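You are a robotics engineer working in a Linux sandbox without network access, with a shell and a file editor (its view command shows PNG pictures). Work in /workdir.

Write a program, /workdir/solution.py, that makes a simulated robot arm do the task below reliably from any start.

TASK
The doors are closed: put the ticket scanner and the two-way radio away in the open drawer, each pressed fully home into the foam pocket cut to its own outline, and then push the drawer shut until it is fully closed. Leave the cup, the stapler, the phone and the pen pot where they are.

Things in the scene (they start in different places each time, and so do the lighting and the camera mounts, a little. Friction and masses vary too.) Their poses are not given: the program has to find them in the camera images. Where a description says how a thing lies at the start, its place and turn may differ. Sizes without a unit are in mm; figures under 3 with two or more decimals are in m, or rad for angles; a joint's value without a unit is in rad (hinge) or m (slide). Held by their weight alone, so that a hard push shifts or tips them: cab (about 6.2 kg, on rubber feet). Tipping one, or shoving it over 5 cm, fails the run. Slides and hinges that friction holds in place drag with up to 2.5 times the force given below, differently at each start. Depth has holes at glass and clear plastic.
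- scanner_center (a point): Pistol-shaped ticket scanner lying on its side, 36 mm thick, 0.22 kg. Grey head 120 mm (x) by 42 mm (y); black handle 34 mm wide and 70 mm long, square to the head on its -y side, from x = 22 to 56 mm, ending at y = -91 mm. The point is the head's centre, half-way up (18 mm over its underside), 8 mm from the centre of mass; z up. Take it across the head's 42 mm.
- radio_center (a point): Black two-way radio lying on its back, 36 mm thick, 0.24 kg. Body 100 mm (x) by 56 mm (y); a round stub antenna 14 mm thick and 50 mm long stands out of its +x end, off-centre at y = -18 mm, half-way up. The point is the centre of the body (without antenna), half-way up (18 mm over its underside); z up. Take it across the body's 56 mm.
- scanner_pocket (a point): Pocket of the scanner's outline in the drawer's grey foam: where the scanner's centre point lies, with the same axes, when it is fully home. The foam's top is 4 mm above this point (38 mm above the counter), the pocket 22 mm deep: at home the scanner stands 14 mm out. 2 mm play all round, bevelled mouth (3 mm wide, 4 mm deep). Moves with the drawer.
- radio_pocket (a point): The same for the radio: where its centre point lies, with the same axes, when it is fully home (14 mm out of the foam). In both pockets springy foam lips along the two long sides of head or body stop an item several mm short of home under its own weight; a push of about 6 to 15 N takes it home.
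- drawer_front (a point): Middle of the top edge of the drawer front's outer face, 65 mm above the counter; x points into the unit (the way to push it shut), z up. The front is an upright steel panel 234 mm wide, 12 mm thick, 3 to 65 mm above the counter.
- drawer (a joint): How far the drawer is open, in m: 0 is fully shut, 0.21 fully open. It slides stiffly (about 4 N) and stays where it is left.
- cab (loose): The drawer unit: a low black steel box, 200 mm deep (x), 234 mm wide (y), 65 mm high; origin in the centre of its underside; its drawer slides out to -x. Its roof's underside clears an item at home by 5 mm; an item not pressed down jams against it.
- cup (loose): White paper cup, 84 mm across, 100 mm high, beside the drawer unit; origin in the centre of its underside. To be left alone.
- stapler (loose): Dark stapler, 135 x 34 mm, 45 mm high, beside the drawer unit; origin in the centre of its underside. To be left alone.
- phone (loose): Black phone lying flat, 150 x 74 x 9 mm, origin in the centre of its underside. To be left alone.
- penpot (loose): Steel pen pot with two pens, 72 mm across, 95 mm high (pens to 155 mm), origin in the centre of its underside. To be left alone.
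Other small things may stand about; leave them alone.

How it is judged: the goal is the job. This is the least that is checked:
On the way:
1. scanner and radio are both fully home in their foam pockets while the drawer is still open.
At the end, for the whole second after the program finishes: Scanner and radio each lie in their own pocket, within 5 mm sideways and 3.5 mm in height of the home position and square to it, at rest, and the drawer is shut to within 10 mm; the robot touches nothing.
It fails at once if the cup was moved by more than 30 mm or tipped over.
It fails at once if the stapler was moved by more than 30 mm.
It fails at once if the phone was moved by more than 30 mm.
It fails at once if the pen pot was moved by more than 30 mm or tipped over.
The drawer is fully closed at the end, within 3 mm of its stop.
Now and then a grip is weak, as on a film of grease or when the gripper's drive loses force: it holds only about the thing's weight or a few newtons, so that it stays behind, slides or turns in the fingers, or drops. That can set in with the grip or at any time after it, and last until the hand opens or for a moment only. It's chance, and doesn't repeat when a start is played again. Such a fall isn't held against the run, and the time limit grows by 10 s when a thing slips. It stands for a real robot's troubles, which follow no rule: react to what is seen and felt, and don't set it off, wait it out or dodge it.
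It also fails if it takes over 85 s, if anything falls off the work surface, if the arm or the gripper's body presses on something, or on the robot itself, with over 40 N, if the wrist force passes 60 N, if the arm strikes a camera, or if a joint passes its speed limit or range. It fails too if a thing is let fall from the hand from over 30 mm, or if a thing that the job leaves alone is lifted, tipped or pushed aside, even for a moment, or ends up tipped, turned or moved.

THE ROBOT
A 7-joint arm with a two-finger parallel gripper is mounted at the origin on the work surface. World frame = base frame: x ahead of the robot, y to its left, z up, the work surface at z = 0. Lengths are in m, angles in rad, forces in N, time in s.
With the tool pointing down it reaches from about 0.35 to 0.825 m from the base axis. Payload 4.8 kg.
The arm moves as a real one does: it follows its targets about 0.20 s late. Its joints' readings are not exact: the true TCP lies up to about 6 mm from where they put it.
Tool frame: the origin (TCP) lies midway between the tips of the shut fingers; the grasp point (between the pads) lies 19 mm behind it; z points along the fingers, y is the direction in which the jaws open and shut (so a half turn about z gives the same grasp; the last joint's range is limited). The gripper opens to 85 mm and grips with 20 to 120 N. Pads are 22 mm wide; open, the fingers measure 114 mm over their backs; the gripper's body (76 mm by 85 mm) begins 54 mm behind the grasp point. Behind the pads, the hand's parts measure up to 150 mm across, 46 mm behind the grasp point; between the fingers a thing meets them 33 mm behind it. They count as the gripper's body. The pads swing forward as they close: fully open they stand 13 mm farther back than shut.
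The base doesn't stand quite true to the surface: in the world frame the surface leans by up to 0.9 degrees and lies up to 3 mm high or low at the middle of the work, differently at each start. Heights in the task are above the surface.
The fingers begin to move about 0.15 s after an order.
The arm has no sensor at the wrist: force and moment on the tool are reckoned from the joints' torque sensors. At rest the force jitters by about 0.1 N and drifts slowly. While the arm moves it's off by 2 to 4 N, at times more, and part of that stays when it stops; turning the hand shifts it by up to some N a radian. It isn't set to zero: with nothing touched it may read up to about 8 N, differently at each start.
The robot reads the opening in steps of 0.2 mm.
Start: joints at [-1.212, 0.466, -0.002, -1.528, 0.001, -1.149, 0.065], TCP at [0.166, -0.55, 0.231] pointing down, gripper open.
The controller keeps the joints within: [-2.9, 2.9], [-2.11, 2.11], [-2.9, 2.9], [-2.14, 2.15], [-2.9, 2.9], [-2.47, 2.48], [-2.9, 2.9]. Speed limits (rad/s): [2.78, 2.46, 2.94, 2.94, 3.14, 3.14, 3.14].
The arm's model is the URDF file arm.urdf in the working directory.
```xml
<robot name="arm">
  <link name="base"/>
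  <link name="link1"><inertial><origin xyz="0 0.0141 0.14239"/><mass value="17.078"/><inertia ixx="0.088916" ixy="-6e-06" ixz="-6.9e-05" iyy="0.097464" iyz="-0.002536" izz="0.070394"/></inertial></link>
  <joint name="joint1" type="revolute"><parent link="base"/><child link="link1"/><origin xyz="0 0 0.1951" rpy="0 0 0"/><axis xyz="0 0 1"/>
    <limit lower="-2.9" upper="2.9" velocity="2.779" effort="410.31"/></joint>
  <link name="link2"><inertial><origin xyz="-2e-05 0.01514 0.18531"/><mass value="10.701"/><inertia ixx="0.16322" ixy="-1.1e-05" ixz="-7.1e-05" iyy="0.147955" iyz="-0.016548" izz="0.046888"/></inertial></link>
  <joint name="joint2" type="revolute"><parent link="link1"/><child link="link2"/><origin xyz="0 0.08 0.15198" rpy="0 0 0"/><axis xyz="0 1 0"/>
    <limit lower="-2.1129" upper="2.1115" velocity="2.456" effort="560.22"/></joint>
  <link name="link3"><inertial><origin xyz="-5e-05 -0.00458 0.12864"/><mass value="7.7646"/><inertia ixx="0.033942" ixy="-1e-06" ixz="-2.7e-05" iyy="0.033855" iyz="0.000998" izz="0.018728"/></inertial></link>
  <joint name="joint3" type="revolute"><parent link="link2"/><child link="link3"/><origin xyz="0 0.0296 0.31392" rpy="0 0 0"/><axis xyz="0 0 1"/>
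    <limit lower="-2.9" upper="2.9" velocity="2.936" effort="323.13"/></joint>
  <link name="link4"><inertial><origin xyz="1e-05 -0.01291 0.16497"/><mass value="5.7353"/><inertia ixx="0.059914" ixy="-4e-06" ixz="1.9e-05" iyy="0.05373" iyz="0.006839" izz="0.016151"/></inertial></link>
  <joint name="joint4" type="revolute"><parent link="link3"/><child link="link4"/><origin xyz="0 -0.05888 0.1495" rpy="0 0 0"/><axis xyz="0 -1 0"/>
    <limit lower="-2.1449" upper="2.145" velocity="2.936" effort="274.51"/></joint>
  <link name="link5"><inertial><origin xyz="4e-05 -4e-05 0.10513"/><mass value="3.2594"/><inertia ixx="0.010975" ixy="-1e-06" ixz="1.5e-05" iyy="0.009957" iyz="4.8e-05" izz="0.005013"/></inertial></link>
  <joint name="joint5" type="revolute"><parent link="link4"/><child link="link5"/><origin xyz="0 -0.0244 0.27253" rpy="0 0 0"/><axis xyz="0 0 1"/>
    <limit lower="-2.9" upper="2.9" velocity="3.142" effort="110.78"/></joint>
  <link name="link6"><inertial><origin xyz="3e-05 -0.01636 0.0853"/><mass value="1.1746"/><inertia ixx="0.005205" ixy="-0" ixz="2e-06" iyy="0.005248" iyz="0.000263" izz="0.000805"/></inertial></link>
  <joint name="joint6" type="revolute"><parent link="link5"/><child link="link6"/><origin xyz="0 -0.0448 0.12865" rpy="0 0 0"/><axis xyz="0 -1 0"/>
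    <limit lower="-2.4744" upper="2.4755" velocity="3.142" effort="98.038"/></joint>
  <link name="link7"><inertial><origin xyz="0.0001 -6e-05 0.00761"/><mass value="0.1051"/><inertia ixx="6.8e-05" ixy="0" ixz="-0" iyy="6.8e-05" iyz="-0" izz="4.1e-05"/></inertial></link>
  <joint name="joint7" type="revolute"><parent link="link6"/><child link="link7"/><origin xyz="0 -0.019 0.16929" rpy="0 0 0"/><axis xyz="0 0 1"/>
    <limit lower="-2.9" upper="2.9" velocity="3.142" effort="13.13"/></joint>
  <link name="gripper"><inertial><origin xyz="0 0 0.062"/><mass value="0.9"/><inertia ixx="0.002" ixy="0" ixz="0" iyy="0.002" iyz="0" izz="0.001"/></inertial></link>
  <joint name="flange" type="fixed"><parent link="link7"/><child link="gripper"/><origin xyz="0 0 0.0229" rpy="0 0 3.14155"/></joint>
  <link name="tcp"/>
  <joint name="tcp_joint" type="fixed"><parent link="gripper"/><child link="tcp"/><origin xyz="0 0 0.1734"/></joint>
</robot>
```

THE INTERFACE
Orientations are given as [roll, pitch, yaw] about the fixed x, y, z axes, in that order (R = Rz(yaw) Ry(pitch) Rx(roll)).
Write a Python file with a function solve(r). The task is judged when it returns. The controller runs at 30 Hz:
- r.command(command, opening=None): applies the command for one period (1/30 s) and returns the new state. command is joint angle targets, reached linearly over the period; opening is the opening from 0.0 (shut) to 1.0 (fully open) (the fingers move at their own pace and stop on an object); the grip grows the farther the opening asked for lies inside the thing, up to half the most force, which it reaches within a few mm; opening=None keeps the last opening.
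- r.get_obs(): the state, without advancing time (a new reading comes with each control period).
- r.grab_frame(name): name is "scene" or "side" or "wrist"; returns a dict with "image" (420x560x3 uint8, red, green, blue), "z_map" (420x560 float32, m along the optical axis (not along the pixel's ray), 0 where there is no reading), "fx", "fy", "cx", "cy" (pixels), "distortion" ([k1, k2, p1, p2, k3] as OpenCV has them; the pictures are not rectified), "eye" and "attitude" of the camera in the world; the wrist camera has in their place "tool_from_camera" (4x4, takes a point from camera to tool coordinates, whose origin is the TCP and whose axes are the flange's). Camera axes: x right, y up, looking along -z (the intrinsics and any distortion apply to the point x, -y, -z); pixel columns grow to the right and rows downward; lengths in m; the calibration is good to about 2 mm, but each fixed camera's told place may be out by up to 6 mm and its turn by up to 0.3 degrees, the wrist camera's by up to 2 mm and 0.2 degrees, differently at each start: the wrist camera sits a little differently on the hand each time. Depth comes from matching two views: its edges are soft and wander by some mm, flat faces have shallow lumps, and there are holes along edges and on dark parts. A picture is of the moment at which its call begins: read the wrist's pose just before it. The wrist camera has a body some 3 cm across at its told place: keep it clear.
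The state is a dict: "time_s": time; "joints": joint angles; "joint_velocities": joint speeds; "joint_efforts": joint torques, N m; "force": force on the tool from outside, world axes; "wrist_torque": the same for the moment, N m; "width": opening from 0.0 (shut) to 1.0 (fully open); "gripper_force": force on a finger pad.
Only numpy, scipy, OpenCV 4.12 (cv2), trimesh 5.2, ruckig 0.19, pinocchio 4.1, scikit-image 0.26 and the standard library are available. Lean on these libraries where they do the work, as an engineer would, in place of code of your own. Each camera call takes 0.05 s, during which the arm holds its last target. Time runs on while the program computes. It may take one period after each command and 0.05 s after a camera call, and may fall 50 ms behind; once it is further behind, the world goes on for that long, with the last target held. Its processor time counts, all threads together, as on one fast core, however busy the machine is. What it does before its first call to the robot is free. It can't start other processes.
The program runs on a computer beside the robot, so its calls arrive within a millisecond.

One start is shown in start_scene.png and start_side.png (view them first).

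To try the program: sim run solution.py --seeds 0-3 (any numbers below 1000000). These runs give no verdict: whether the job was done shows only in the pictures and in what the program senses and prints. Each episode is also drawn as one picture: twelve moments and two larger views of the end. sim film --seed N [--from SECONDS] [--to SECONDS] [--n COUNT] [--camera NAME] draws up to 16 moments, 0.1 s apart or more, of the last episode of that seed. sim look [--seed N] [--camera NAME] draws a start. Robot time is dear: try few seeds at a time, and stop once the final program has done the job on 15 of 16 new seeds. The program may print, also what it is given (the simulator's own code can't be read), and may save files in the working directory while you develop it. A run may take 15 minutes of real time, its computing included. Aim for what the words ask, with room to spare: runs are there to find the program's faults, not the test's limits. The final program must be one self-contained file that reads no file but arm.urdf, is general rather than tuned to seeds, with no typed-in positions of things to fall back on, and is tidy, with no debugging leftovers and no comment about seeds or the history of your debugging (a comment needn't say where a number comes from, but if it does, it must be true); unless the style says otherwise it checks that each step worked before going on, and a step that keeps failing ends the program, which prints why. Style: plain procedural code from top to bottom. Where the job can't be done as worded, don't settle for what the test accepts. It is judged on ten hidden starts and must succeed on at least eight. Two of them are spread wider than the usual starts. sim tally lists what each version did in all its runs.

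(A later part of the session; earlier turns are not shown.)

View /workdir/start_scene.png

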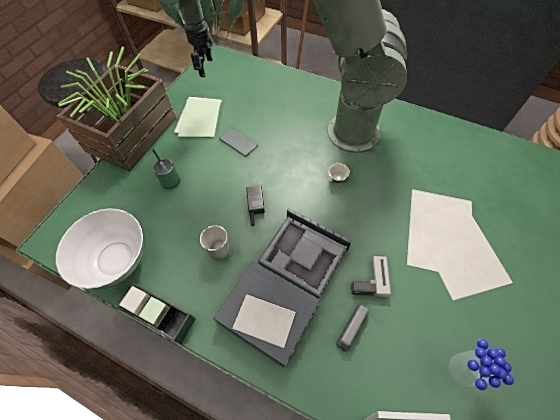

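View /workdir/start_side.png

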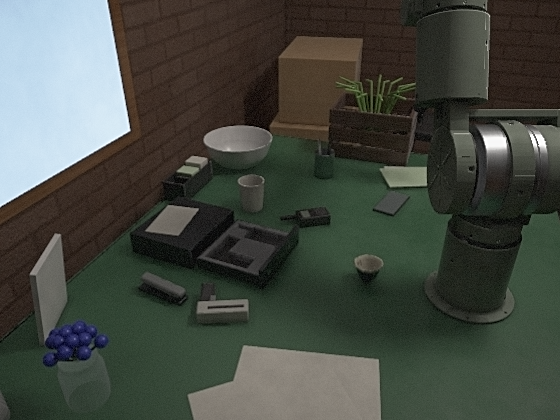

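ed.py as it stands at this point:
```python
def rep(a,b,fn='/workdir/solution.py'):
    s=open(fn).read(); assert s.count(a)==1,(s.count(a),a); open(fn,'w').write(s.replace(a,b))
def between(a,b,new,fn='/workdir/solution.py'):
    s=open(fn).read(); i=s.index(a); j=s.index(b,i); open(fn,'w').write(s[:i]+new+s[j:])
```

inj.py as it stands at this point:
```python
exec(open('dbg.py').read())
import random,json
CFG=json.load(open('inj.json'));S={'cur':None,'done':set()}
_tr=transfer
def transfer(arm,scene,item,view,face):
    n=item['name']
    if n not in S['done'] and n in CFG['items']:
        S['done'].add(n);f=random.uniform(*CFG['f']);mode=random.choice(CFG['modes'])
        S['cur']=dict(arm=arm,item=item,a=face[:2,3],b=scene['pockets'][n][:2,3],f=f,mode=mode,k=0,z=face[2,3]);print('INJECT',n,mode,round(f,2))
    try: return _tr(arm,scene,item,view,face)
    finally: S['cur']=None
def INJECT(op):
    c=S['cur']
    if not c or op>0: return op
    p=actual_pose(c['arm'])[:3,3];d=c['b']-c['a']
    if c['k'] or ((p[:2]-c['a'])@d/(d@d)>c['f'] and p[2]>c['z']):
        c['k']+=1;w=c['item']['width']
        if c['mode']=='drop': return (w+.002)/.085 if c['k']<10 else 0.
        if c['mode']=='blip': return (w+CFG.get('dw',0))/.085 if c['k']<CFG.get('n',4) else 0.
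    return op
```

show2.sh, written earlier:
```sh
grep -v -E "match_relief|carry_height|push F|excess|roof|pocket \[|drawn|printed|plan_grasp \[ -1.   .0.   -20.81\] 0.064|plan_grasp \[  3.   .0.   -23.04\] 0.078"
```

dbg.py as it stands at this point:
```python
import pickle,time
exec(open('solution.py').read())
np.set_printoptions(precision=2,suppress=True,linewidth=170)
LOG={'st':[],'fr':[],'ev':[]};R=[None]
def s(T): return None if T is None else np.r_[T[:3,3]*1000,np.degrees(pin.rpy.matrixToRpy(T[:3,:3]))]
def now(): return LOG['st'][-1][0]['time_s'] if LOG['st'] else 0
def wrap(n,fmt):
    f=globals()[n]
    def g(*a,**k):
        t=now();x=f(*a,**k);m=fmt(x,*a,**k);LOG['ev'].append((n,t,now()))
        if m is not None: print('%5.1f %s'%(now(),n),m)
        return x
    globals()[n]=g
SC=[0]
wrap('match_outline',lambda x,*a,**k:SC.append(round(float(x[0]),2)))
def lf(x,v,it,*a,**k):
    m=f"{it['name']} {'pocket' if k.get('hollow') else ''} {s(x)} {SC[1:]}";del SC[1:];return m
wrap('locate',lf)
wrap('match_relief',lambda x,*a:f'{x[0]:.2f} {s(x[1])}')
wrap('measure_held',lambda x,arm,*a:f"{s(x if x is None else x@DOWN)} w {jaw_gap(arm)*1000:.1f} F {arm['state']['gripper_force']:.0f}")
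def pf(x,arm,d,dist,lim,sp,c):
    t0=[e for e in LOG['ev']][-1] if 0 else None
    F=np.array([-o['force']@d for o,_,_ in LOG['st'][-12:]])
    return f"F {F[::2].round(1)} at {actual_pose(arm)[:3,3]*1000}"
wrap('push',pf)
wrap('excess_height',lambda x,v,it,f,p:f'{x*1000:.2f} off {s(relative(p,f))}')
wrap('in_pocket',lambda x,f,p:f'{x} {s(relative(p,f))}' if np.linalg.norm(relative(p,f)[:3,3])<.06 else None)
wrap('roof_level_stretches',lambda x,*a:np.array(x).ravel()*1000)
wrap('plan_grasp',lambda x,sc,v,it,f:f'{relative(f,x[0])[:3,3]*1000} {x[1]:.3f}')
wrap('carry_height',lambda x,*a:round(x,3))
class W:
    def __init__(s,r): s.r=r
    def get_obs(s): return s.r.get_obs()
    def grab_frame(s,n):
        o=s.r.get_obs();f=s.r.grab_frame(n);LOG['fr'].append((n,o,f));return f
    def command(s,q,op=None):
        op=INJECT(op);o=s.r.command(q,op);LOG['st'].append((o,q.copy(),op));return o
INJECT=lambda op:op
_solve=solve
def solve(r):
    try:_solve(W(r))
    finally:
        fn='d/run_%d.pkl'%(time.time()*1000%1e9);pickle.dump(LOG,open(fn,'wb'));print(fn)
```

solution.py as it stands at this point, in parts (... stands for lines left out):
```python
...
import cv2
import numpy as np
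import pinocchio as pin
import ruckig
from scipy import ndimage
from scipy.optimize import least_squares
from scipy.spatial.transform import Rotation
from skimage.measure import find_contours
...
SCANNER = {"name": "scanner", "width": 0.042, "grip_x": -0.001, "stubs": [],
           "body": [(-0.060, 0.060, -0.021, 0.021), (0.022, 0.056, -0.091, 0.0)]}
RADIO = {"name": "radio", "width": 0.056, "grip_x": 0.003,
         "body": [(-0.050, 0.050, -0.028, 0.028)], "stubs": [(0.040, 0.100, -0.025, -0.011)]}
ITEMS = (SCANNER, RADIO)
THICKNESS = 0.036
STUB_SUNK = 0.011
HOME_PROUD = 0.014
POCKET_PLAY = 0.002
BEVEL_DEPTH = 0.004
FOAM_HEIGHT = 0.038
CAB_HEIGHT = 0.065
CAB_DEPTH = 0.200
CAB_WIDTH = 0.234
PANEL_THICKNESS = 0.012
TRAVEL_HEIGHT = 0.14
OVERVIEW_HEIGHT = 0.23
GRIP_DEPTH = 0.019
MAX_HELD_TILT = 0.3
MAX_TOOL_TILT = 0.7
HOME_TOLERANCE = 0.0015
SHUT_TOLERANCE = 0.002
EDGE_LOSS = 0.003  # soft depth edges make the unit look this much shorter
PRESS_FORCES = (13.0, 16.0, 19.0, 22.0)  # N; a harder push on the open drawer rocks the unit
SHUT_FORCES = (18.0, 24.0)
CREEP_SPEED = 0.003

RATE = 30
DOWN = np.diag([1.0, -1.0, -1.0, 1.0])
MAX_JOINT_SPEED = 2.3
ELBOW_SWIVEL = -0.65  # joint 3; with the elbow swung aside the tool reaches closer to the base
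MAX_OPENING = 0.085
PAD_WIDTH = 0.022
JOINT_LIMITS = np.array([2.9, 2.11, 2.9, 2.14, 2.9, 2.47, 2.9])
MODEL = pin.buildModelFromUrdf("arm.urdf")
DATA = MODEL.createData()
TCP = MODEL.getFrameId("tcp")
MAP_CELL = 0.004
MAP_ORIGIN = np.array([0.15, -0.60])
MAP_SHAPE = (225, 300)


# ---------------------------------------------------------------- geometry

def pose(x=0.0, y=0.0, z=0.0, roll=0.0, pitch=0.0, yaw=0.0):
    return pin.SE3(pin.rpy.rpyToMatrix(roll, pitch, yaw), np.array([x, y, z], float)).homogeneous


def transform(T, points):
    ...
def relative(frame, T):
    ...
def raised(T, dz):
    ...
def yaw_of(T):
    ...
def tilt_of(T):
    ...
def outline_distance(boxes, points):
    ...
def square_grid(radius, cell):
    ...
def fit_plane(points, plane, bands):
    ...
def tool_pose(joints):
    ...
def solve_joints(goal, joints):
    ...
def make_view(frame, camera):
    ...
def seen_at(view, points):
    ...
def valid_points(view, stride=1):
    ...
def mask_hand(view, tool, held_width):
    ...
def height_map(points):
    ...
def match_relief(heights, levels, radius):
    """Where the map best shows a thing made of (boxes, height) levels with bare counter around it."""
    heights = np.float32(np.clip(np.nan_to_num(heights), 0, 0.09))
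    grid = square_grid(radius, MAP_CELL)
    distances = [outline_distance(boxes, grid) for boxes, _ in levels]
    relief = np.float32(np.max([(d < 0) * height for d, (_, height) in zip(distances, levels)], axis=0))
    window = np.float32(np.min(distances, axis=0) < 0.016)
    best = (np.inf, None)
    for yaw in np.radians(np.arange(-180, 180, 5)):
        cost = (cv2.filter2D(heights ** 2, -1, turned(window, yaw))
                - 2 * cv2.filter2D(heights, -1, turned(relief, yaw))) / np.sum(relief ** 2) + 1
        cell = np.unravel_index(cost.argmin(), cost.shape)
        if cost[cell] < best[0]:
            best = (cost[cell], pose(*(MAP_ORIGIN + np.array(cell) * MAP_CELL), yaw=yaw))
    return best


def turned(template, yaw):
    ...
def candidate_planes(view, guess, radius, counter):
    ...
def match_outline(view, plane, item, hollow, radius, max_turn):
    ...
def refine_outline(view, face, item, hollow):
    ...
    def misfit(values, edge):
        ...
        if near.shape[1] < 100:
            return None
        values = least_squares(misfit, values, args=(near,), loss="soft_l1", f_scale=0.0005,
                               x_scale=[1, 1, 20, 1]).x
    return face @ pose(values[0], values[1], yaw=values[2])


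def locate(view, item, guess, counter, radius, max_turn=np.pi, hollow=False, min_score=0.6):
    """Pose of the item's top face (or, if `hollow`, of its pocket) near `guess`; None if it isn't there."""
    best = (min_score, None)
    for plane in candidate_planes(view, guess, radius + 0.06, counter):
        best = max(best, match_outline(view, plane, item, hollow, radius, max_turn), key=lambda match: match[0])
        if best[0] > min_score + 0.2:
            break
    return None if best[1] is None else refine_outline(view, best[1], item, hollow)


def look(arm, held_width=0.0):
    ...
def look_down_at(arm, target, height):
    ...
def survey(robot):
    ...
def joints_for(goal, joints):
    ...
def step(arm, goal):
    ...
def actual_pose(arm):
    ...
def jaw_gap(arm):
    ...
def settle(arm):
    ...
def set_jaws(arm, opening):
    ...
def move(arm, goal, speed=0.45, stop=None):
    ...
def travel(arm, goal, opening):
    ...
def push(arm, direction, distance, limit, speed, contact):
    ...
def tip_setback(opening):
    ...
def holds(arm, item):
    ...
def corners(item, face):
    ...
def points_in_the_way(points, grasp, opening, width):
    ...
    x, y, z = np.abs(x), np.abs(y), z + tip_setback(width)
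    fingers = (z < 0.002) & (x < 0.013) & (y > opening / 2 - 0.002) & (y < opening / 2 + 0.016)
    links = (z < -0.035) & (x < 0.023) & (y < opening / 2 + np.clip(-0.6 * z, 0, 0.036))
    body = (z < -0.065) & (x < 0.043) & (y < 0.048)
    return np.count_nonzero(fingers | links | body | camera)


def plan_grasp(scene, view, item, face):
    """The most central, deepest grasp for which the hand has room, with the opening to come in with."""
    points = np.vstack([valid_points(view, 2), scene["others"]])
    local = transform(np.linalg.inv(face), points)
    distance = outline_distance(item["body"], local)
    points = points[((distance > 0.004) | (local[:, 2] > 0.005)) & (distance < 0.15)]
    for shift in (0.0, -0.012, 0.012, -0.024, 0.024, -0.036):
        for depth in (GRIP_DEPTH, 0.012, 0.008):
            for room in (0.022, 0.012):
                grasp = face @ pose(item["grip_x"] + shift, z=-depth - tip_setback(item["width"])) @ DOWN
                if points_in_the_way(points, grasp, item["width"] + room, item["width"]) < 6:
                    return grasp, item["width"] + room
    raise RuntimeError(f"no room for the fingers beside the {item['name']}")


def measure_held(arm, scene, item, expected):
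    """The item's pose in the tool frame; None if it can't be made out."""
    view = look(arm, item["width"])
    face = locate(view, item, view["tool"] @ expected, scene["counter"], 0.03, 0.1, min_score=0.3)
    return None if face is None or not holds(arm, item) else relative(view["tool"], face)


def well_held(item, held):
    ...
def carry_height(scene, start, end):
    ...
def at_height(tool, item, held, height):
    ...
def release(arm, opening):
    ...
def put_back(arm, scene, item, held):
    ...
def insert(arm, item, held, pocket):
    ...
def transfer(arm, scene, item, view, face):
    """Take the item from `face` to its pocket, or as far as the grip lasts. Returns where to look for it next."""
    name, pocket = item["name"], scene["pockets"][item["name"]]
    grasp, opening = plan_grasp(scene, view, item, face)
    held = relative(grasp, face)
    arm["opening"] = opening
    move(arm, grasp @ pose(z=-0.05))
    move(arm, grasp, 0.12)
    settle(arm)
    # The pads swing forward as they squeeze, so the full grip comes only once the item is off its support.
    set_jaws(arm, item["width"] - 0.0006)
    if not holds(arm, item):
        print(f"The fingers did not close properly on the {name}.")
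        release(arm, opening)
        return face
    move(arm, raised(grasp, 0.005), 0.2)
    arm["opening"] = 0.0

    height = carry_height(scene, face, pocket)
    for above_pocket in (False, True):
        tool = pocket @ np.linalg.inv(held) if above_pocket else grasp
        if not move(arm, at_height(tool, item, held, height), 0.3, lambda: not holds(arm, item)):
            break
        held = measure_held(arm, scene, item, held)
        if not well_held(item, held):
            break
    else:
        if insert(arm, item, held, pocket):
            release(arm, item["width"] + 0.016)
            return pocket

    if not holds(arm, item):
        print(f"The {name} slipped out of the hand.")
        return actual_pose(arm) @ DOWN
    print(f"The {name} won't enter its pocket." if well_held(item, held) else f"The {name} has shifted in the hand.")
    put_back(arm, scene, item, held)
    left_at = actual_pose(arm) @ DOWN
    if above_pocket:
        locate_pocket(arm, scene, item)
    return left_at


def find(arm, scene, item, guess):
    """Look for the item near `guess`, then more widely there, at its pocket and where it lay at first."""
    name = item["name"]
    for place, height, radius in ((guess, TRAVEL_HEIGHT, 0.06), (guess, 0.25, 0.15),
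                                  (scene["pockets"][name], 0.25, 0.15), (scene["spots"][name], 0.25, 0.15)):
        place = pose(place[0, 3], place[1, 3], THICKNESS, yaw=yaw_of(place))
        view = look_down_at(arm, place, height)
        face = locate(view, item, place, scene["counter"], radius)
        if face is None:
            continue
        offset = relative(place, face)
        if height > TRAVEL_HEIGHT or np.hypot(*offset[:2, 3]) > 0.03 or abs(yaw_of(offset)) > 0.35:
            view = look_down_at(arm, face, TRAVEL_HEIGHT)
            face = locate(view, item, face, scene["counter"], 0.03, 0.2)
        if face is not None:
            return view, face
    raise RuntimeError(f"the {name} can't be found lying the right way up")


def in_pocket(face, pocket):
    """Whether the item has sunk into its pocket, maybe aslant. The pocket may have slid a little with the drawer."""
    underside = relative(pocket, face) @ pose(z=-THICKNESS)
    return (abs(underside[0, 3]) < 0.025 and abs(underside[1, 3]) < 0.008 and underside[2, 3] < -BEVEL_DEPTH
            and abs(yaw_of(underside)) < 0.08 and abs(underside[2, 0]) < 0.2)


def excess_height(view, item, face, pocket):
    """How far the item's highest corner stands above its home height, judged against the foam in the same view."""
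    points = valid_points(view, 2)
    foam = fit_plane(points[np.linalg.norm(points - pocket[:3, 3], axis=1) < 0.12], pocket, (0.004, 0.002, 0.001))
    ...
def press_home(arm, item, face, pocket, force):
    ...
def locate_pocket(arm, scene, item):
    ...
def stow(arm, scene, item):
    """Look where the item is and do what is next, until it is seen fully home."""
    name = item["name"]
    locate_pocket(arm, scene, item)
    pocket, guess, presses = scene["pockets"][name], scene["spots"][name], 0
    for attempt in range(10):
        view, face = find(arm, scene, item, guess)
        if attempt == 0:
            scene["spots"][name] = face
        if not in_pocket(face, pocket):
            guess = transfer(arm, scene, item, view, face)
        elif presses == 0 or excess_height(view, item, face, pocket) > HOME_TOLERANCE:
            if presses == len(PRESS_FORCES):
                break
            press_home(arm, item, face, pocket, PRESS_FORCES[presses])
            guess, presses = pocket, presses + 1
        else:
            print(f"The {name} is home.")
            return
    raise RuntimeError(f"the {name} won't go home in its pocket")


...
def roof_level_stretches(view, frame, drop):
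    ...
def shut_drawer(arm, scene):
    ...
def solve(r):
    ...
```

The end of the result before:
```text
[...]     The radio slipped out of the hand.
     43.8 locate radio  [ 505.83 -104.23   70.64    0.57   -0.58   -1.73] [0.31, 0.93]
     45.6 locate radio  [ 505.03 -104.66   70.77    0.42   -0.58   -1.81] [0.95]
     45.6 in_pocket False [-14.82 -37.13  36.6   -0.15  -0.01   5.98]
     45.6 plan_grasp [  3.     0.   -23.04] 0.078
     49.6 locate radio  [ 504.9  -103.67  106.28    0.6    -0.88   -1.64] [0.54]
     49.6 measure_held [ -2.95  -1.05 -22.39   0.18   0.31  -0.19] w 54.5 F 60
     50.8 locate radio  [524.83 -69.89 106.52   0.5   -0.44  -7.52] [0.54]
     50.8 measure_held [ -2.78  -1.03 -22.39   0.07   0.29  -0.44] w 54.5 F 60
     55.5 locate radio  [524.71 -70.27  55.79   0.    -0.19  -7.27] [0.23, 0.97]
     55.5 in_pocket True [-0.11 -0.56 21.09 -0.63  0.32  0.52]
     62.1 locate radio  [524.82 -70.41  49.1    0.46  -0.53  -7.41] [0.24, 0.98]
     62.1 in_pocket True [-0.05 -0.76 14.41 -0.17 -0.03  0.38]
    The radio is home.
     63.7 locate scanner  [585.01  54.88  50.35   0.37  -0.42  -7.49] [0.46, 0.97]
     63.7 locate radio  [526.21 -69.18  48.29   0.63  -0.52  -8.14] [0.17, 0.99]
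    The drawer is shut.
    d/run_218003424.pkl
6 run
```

```bash
cd /workdir; python - <<'E'
import pickle,cv2,numpy as np
im=[]
for f,k in (('217937155',-4),('217938478',-4),('217936702',-4),('217960139',-1),('217953604',-1),('217953604',-3)):
    im.append(pickle.load(open(f'd/run_{f}.pkl','rb'))['fr'][k][2]['image'][...,::-1])
cv2.imwrite('m.png',np.vstack([np.hstack(im[:3]),np.hstack(im[3:])]))
E
```

View /workdir/m.png

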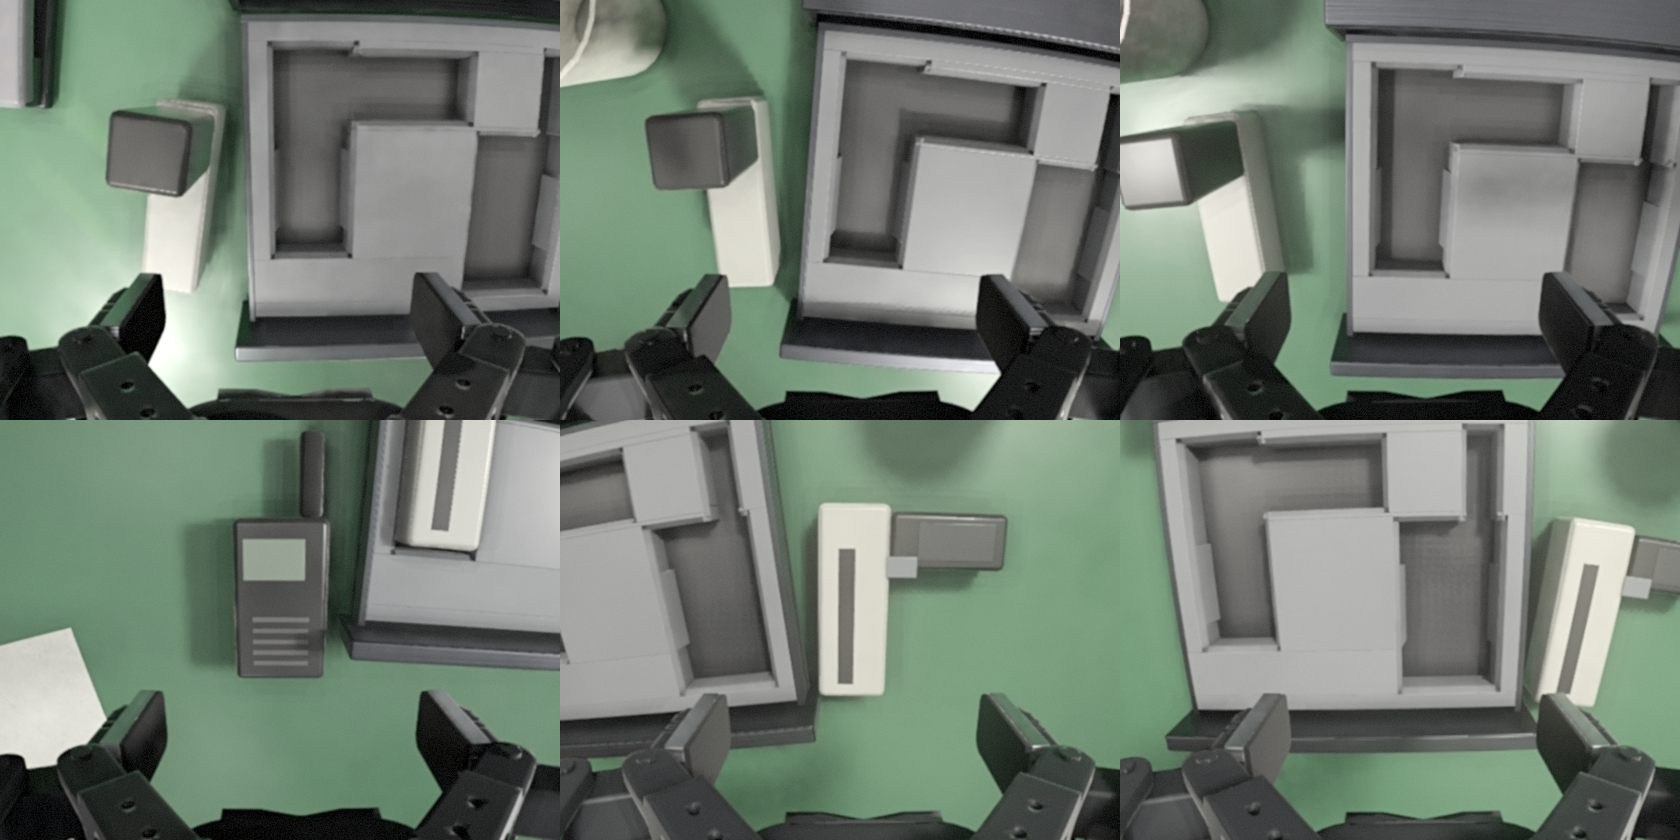

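```bash
cd /workdir; python - <<'E'
from ed import *
rep("hollow=False, min_score=0.6)","hollow=False, min_score=0.72)")
rep("if best[0] > min_score + 0.2:","if best[0] > min_score + 0.15:")
rep("0.03, 0.1, min_score=0.3)","0.03, 0.1, min_score=0.35)")
between('def plan_grasp','def measure_held','''def points_around(scene, view, item, face):
    """The points near the item that are not its own."""
    points = np.vstack([valid_points(view, 2), scene["others"]])
    local = transform(np.linalg.inv(face), points)
    distance = outline_distance(item["body"] + item["stubs"], local)
    return points[((distance > 0.004) | (local[:, 2] > 0.005)) & (distance < 0.15)]


def plan_grasp(points, item, face):
    """The most central, deepest grasp for which the hand has room and the opening to come in with, or None."""
    for shift in (0.0, -0.012, 0.012, -0.024, -0.036):
        for depth in (GRIP_DEPTH, 0.012, 0.008):
            for room in (0.022, 0.014):
                grasp = face @ pose(item["grip_x"] + shift, z=-depth - tip_setback(item["width"])) @ DOWN
                if points_in_the_way(points, grasp, item["width"] + room, item["width"]) < 6:
                    return grasp, item["width"] + room
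    return None


def drag_clear(arm, scene, points, item, face):
    """Slide an item that leaves no room for the fingers toward free space, with the shut fingers on its top."""
    level = scene["counter"] @ pose(*relative(scene["counter"], face)[:3, 3], yaw=yaw_of(face))
    local = transform(np.linalg.inv(level), points)
    local = local[local[:, 2] > 0.006 - THICKNESS]
    shifts = [np.array([np.cos(angle), np.sin(angle), 0]) * DRAG_DISTANCE for angle in np.arange(8) * np.pi / 4]
    shift = min(shifts, key=lambda shift: np.count_nonzero(
        np.minimum(outline_distance(item["body"], local - shift) - 0.025,
                   outline_distance(item["body"] + item["stubs"], local - shift / 2) - 0.005) < 0))
    start = level @ pose(z=0.008 + 0.012 * np.tan(tilt_of(face))) @ DOWN
    arm["opening"] = 0.0
    move(arm, start, 0.2)
    settle(arm)
    zero, sunk, gone = arm["state"]["force"][2], 0.0, 0.0
    while gone < 1.0 and sunk < 0.03:
        force = arm["state"]["force"][2] - zero
        touching = gone > 0 or force > DRAG_FORCE / 2
        sunk += np.clip(1 - force / DRAG_FORCE, -2, 1) * (CREEP_SPEED if touching else 0.007) / RATE
        gone += touching * 0.018 / DRAG_DISTANCE / RATE
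        step(arm, pose(*level[:3, :3] @ (gone * shift - [0, 0, sunk])) @ start)
    move(arm, raised(arm["goal"], 0.01), 0.1)
    return level @ pose(*shift)


def lay_scanner_flat(arm, scene, view, place):
    """If the scanner stands handle up near `place`, move it to where it lay at first and tip it over there."""
    (head_x0, head_x1, _, back), (handle_x0, handle_x1, end, _) = SCANNER["body"]
    half, tall = THICKNESS / 2, back - end
    points = transform(np.linalg.inv(scene["counter"]), valid_points(view))
    points = points[np.hypot(*(points - place[:3, 3]).T[:2]) < 0.2]
    cost, foot = match_relief(height_map(points), [([(head_x0, head_x1, -half, half)], SCANNER["width"]),
                                                   ([(handle_x0, handle_x1, -half, half)], MAP_CEILING)], 0.08)
    top = points[np.abs(points[:, 2] - tall) < 0.004]
    handle = foot @ pose((handle_x0 + handle_x1) / 2)
    top = top[np.hypot(*(top - handle[:3, 3]).T[:2]) < 0.03]
    if cost > 0.7 or len(top) < 500:
        return False
    print("The scanner stands handle up: laying it flat.")
    grip = pose(z=tall - 0.028) @ DOWN
    grasp = scene["counter"] @ pose(*top[:, :2].mean(axis=0), yaw=yaw_of(foot)) @ grip
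    goal = scene["spots"]["scanner"] @ pose((handle_x0 + handle_x1) / 2, back + 0.008, -THICKNESS) @ grip
    travel(arm, raised(grasp, TRAVEL_HEIGHT - grasp[2, 3]), MAX_OPENING)
    move(arm, grasp, 0.15)
    settle(arm)
    set_jaws(arm, THICKNESS - 0.0006)
    move(arm, raised(grasp, 0.005), 0.2)
    arm["opening"] = 0.0
    for tool in (raised(grasp, 0.015), raised(goal, 0.015), raised(goal, 0.006)):
        move(arm, tool, 0.2)
    if abs(jaw_gap(arm) - THICKNESS) < 0.004:
        push(arm, -scene["counter"][:3, 2], 0.014, 6.0, 0.01, 0.008)
        set_jaws(arm, MAX_OPENING)
        move(arm, goal @ pose(y=0.09), 0.1)
    return True


''')
rep('''    heights = np.float32(np.clip(np.nan_to_num(heights), 0, 0.09))''','''    heights = np.float32(np.clip(np.nan_to_num(heights), 0, MAP_CEILING))''')
rep("MAP_SHAPE = (225, 300)\n","MAP_SHAPE = (225, 300)\nMAP_CEILING = 0.09\n")
rep("CREEP_SPEED = 0.003\n","DRAG_FORCE = 12.0\nDRAG_DISTANCE = 0.035\nCREEP_SPEED = 0.003\n")
rep('''    grasp, opening = plan_grasp(scene, view, item, face)
''','''    points = points_around(scene, view, item, face)
    plan = plan_grasp(points, item, face)
    if plan is None:
        print(f"No room for the fingers beside the {name}: sliding it clear.")
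        return drag_clear(arm, scene, points, item, face)
    grasp, opening = plan
''')
rep("(guess, TRAVEL_HEIGHT, 0.06)","(guess, TRAVEL_HEIGHT, 0.08)")
rep('''        if face is None:
            continue
''','''        if face is None:
            if item is SCANNER and lay_scanner_flat(arm, scene, view, place):
                return None, scene["spots"][name]
            continue
''')
rep('''        if attempt == 0:
            scene["spots"][name] = face
        if not in_pocket''','''        if attempt == 0:
            scene["spots"][name] = face
        if view is None:
            guess = face
        elif not in_pocket''')
rep("wrap('plan_grasp',lambda x,sc,v,it,f:f'","wrap('plan_grasp',lambda x,sc,it,f:x and f'",'/workdir/dbg.py')
E
cat > t6.py <<'E'
exec(open('solution.py').read())
import pickle,sys,time
np.set_printoptions(precision=3,suppress=True,linewidth=170)
_m=match_relief
def match_relief(*a):
    c,T=_m(*a)
    if a[2]==.08:print('  cost %.2f'%c,T[:2,3],round(np.degrees(yaw_of(T))))
    return c,T
def travel(arm,g,o): raise KeyError(g[:3,3])
for fn in ('217937155','217938478','217936702','217953604'):
  L=pickle.load(open(f'd/run_{fn}.pkl','rb'))
  class R:
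    def grab_frame(s,n): return L['fr'][0][2]
  sc=survey(R());print(fn)
  for n,o,f in L['fr'][-4:]:
    T=tool_pose(o['joints']);v=make_view(f,T@f['tool_from_camera']);mask_hand(v,T,0)
    try: print(lay_scanner_flat(None,sc,v,T))
    except KeyError as e: print(e)
E
python t6.py
```

```text
217937155
  cost 0.41 [ 0.486 -0.176] -180
False
  cost 0.38 [ 0.47  -0.184] 155
False
  cost 0.38 [ 0.486 -0.192] 170
False
  cost 0.39 [ 0.494 -0.004] -170
False
217938478
  cost 0.43 [0.63  0.032] -5
False
  cost 0.41 [0.65  0.028] 0
False
  cost 0.38 [ 0.502 -0.152] 170
False
  cost 0.44 [0.474 0.016] 75
False
217936702
  cost 0.42 [0.63  0.048] 0
False
  cost 0.41 [ 0.514 -0.144] 170
False
  cost 0.41 [ 0.514 -0.148] 175
False
  cost 0.34 [0.514 0.052] -180
False
217953604
  cost 0.44 [ 0.502 -0.092] -180
False
  cost 0.41 [0.582 0.128] 5
False
  cost 0.37 [ 0.582 -0.16 ] 85
False
  cost 0.34 [ 0.578 -0.164] -90
False
```

```bash
cd /workdir; python - <<'E'
from ed import *
between('def lay_scanner_flat','    travel(arm, raised(grasp, TRAVEL','''def find_standing_scanner(scene, view):
    """The pose of the handle's end if the view shows the scanner standing handle up, else None."""
    (head_x0, head_x1, _, back), (handle_x0, handle_x1, end, _) = SCANNER["body"]
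    points = transform(np.linalg.inv(scene["counter"]), valid_points(view, 2))
    top = points[np.abs(points[:, 2] - (back - end)) < 0.003]
    if len(top) < 200:
        return None
    for radius in (0.05, 0.03):
        top = top[np.linalg.norm(top - np.median(top, axis=0), axis=1) < radius]
        if len(top) < 200:
            return None
    middle = (handle_x0 + handle_x1) / 2
    head = [(head_x0 - middle, head_x1 - middle, -THICKNESS / 2, THICKNESS / 2)]
    points = points[np.abs(points[:, 2] - SCANNER["width"]) < 0.002]
    tries = [pose(*top.mean(axis=0), yaw=yaw) for yaw in np.radians(np.arange(0, 360, 3))]
    counts = [np.count_nonzero(outline_distance(head, transform(np.linalg.inv(T), points)) < 0) for T in tries]
    return scene["counter"] @ tries[np.argmax(counts)] if max(counts) > 100 else None


def lay_scanner_flat(arm, scene, handle_end):
    """Move the standing scanner by its handle to where it lay at first, and tip it over there with one finger."""
    (_, _, _, back), (handle_x0, handle_x1, end, _) = SCANNER["body"]
    grip = pose(z=-0.028) @ DOWN
    grasp = handle_end @ grip
    goal = scene["spots"]["scanner"] @ pose((handle_x0 + handle_x1) / 2, back + 0.008, back - end - THICKNESS) @ grip
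''')
rep('''        move(arm, goal @ pose(y=0.09), 0.1)
    return True
''','''        move(arm, goal @ pose(y=0.09), 0.1)
''')
rep("np.clip(np.nan_to_num(heights), 0, MAP_CEILING)","np.clip(np.nan_to_num(heights), 0, 0.09)")
rep("MAP_CEILING = 0.09\n","")
between('def find(arm','def in_pocket','''def find(arm, scene, item, guess):
    """Look for the item near `guess`, then more widely there, at its pocket and where it lay at first."""
    name = item["name"]
    search = [(guess, TRAVEL_HEIGHT, 0.08), (guess, OVERVIEW_HEIGHT, 0.15),
              (scene["pockets"][name], OVERVIEW_HEIGHT, 0.15), (scene["spots"][name], OVERVIEW_HEIGHT, 0.15)]
    for _ in range(7):
        if not search:
            break
        place, height, radius = search.pop(0)
        place = pose(place[0, 3], place[1, 3], THICKNESS, yaw=yaw_of(place))
        view = look_down_at(arm, place, height)
        face = locate(view, item, place, scene["counter"], radius)
        if face is not None:
            offset = relative(place, face)
            if height == TRAVEL_HEIGHT and np.hypot(*offset[:2, 3]) < 0.04 and abs(yaw_of(offset)) < 0.35:
                return view, face
            search.insert(0, (face, TRAVEL_HEIGHT, 0.04))
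        elif item is SCANNER and (handle_end := find_standing_scanner(scene, view)) is not None:
            print("The scanner stands handle up: laying it flat.")
            lay_scanner_flat(arm, scene, handle_end)
            search.insert(0, (scene["spots"][name], TRAVEL_HEIGHT, 0.08))
    raise RuntimeError(f"the {name} can't be found lying the right way up")


''')
rep('''        if view is None:
            guess = face
        elif not in_pocket''','''        if not in_pocket''')
E
sed -i 's/try: print(lay_scanner_flat(None,sc,v,T))/try: H=find_standing_scanner(sc,v);print(None if H is None else (H[:3,3],np.degrees(yaw_of(H))))/' t6.py; python t6.py
```

```text
217937155
(array([0.586, 0.042, 0.111]), np.float64(-15.000530369843956))
(array([0.586, 0.043, 0.111]), np.float64(-18.000746346798252))
(array([0.587, 0.043, 0.111]), np.float64(-18.000746346798252))
None
217938478
(array([0.61 , 0.093, 0.107]), np.float64(-0.0003685739669618383))
(array([0.61 , 0.093, 0.108]), np.float64(-0.0003685739669618383))
(array([0.611, 0.093, 0.107]), np.float64(-0.0003685739669618383))
(array([0.611, 0.099, 0.109]), np.float64(-0.0003685739669618383))
217936702
(array([0.605, 0.131, 0.109]), np.float64(110.99871729802037))
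(array([0.605, 0.134, 0.109]), np.float64(-0.00018756815320440708))
(array([0.606, 0.136, 0.109]), np.float64(-0.00018756815320440708))
None
217953604
None
None
None
None
```

```bash
cd /workdir; python - <<'E'
from ed import *
rep("(back - end)) < 0.003]","(back - end)) < 0.005]")
rep('np.abs(points[:, 2] - SCANNER["width"]) < 0.002]','np.abs(points[:, 2] - (top[:, 2].mean() + back + end)) < 0.0015]')
rep('''    grip = pose(z=-0.028) @ DOWN
''','''    above = pose(*handle_end[:3, 3], yaw=yaw_of(arm["goal"])) @ pose(-0.02)
    handle_end = find_standing_scanner(scene, look_down_at(arm, above, OVERVIEW_HEIGHT - 0.03))
    if handle_end is None:
        return
    grip = pose(z=-0.028) @ DOWN
''')
E
python t6.py; echo '{"items":["scanner"],"f":[0.18,0.25],"modes":["drop"]}' > inj.json
sim run inj.py --seeds 10,11,14 | sh show2.sh
```

```text
217937155
(array([0.586, 0.042, 0.111]), np.float64(-15.000530369843956))
(array([0.586, 0.043, 0.111]), np.float64(-18.000746346798252))
(array([0.587, 0.043, 0.11 ]), np.float64(-15.000530369843956))
None
217938478
(array([0.61 , 0.093, 0.107]), np.float64(-0.0003685739669618383))
(array([0.61 , 0.093, 0.108]), np.float64(-0.0003685739669618383))
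(array([0.611, 0.093, 0.107]), np.float64(-0.0003685739669618383))
(array([0.611, 0.099, 0.108]), np.float64(-0.0003685739669618383))
217936702
(array([0.605, 0.134, 0.11 ]), np.float64(-0.00018756815320440708))
(array([0.606, 0.136, 0.109]), np.float64(-0.00018756815320440708))
(array([0.606, 0.136, 0.109]), np.float64(-0.00018756815320440708))
(array([0.606, 0.143, 0.11 ]), np.float64(2.9999382016432232))
217953604
None
None
None
None
seed 10: ran (80.58 s, 4.88 s of it while the program computed)
  peaks (forces smoothed over 0.04 s; joint_speed as a share of its limit): {'wrist_N': 25.82, 'joint_speed': 0.48}
      6.4 locate scanner  [457.33 173.24  36.99   0.24   0.23 -13.24] [0.97]
    INJECT scanner drop 0.19
      6.4 plan_grasp [ -1.     0.   -20.81] 0.064
     10.6 locate scanner  [457.74 173.71 114.21   0.23   0.08 -13.42] [0.62]
     10.6 measure_held [  0.94  -0.48 -20.24  -0.14   0.08   0.13] w 40.6 F 62
    The scanner slipped out of the hand.
     13.9 locate scanner  None [0.53, 0.48, 0.24, 0.35, 0.3]
    The scanner stands handle up: laying it flat.
     26.2 locate scanner  [453.95 160.97  36.91   0.24   0.14 -13.4 ] [0.97]
     26.2 plan_grasp [ -1.     0.   -20.81] 0.064
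     30.4 locate scanner  [454.48 161.34 114.18   0.3    0.05 -13.68] [0.62]
     30.4 measure_held [  1.13  -0.49 -20.28  -0.1    0.01   0.2 ] w 40.6 F 62
     32.2 locate scanner  [564.61 -29.81 113.71   0.15   0.14  -5.05] [0.62]
     32.2 measure_held [  1.06  -0.43 -20.32  -0.03  -0.03  -0.18] w 41.0 F 39
     36.9 locate scanner  [569.32 -30.28  56.91   0.39   6.35  -5.32] [0.47, 0.99]
     36.9 in_pocket True [ 4.11  0.73 20.48  0.24  6.28  0.2 ]
     42.0 locate scanner  [568.09 -30.03  50.61  -0.03   0.14  -5.37] [0.48, 0.99]
     42.0 in_pocket True [ 2.86  0.84 14.18 -0.17  0.08  0.17]
    The scanner is home.
     46.4 locate radio  [ 450.94 -337.27   33.84   -0.04    0.19    2.53] [0.95]
     50.0 locate radio  [ 449.27 -336.03   33.93   -0.04    0.23    2.5 ] [0.96]
     50.0 plan_grasp [  3.     0.   -23.04] 0.078
     54.9 locate radio  [ 448.52 -335.38  128.71    0.      0.18    2.11] [0.54]
     54.9 measure_held [ -3.44  -0.74 -22.2    0.06  -0.05   0.33] w 54.5 F 65
     56.6 locate radio  [ 512.6  -157.08  128.54    0.18    0.15   -5.81] [0.54]
     56.6 measure_held [ -3.36  -0.64 -22.24   0.15  -0.08   0.14] w 54.5 F 65
     61.6 locate radio  [ 513.14 -157.4    57.74   -0.32    0.06   -5.32] [0.26, 0.97]
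     61.6 in_pocket True [ 0.46 -0.86 21.57 -0.41  0.01  0.69]
     66.4 locate radio  [ 513.11 -157.6    50.5     0.19   -0.06   -5.2 ] [0.28, 0.97]
     66.4 in_pocket True [ 0.47 -1.08 14.32  0.1  -0.11  0.81]
    The radio is home.
     68.3 locate scanner  [568.98 -30.74  50.37   0.21   0.11  -5.36] [0.45, 0.97]
     68.3 locate radio  [ 514.56 -156.96   49.83    0.54   -0.12   -5.14] [0.16, 0.98]
    The drawer is shut.
    d/run_218257554.pkl
seed 11: stopped at 22.02 s: the force at the wrist passed 60 N (22.02 s, 3.38 s of it while the program computed)
  peaks (forces smoothed over 0.04 s; joint_speed as a share of its limit): {'wrist_N': 60.59, 'joint_speed': 0.47}
      6.3 locate scanner  [519.69 193.38  31.14  -1.17  -0.43  38.72] [0.96]
    INJECT scanner drop 0.19
      6.3 plan_grasp [ -1.     0.   -20.81] 0.064
     10.5 locate scanner  [519.51 191.54 133.13  -1.2   -0.33  39.04] [0.63]
     10.5 measure_held [ -0.14   1.26 -19.35  -0.06  -0.18  -0.37] w 40.5 F 63
    The scanner slipped out of the hand.
     13.8 locate scanner  None [0.52, 0.48, 0.2, 0.51, 0.25]
     15.5 locate scanner  [605.88 176.7   31.18   0.91  -0.66 -89.4 ] [0.85, 0.41, 0.48, 0.22, 0.47]
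     18.4 locate scanner  [606.21 182.05  30.98   0.6   -0.28 -89.92] [0.85, 0.73]
    No room for the fingers beside the scanner: sliding it clear.
    d/run_218202244.pkl
seed 14: ran (76.93 s, 4.97 s of it while the program computed)
  peaks (forces smoothed over 0.04 s; joint_speed as a share of its limit): {'wrist_N': 35.27, 'joint_speed': 0.49}
      6.7 locate scanner  [ 496.14 -234.74   36.59   -0.84   -0.75    3.02] [0.97]
    INJECT scanner drop 0.19
      6.7 plan_grasp [ -1.     0.   -20.81] 0.064
     10.8 locate scanner  [ 493.98 -235.52  115.25   -0.87   -0.65    3.2 ] [0.62]
     10.8 measure_held [ -1.37   1.08 -19.57  -0.08  -0.26  -0.21] w 40.5 F 63
    The scanner slipped out of the hand.
     14.3 locate scanner  None [0.53, 0.3, 0.3, 0.37, 0.25]
     16.1 locate scanner  [ 539.56 -124.37   36.58   -0.5    -0.78    1.21] [0.95]
     17.9 locate scanner  [ 538.14 -127.46   36.24   -0.58   -0.88    0.91] [0.97]
    No room for the fingers beside the scanner: sliding it clear.
     25.1 locate scanner  [ 565.74 -151.51   36.45   -0.74   -0.77    0.79] [0.99]
     25.1 plan_grasp [ -1.     0.   -20.81] 0.064
     29.3 locate scanner  [ 565.05 -152.53  132.65   -0.79   -0.78    0.9 ] [0.62]
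     29.3 measure_held [  0.18   1.16 -20.    -0.1   -0.1   -0.13] w 40.5 F 63
     31.4 locate scanner  [563.17  91.52 132.91  -0.6   -0.93   6.62] [0.62]
     31.4 measure_held [  0.12   1.1  -19.99  -0.12  -0.09  -0.2 ] w 40.5 F 63
     36.9 locate scanner  [566.6   93.84  57.18  -0.37   5.02   6.76] [0.47, 0.98]
     36.9 in_pocket True [ 3.92  1.1  20.09  0.12  5.96  0.31]
     42.0 locate scanner  [566.07  93.66  51.23  -0.61  -0.89   6.61] [0.48, 0.98]
     42.0 in_pocket True [ 3.27  1.03 14.14 -0.12  0.06  0.1 ]
    The scanner is home.
     45.9 locate radio  [440.11 272.79  33.52  -0.37  -1.05  21.55] [0.95]
     45.9 plan_grasp [  3.     0.   -23.04] 0.078
     50.2 locate radio  [440.42 271.72 115.1   -0.37  -1.03  21.45] [0.55]
     50.2 measure_held [ -3.37   1.11 -21.69  -0.08  -0.12   0.05] w 54.3 F 67
     52.2 locate radio  [538.1  -41.26 116.04  -0.65  -1.     6.62] [0.56]
     52.2 measure_held [ -3.45   1.2  -21.68  -0.11  -0.06  -0.29] w 54.3 F 67
     57.5 locate radio  [539.4  -42.49  58.91  -0.91  -0.98   6.71] [0.24, 0.95]
     57.5 in_pocket True [ 0.63 -1.29 21.39 -0.39 -0.02  0.53]
     62.9 locate radio  [539.63 -42.7   51.83  -0.44  -1.04   6.82] [0.27, 0.97]
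     62.9 in_pocket True [ 0.72 -1.47 14.31  0.07 -0.08  0.64]
    The radio is home.
     64.7 locate scanner  [567.03  93.14  51.17  -0.63  -1.     6.83] [0.46, 0.96]
     64.7 locate radio  [540.98 -40.62  51.5   -0.32  -1.14   6.88] [0.16, 0.98]
    The drawer is shut.
    d/run_218251694.pkl
3 run
```

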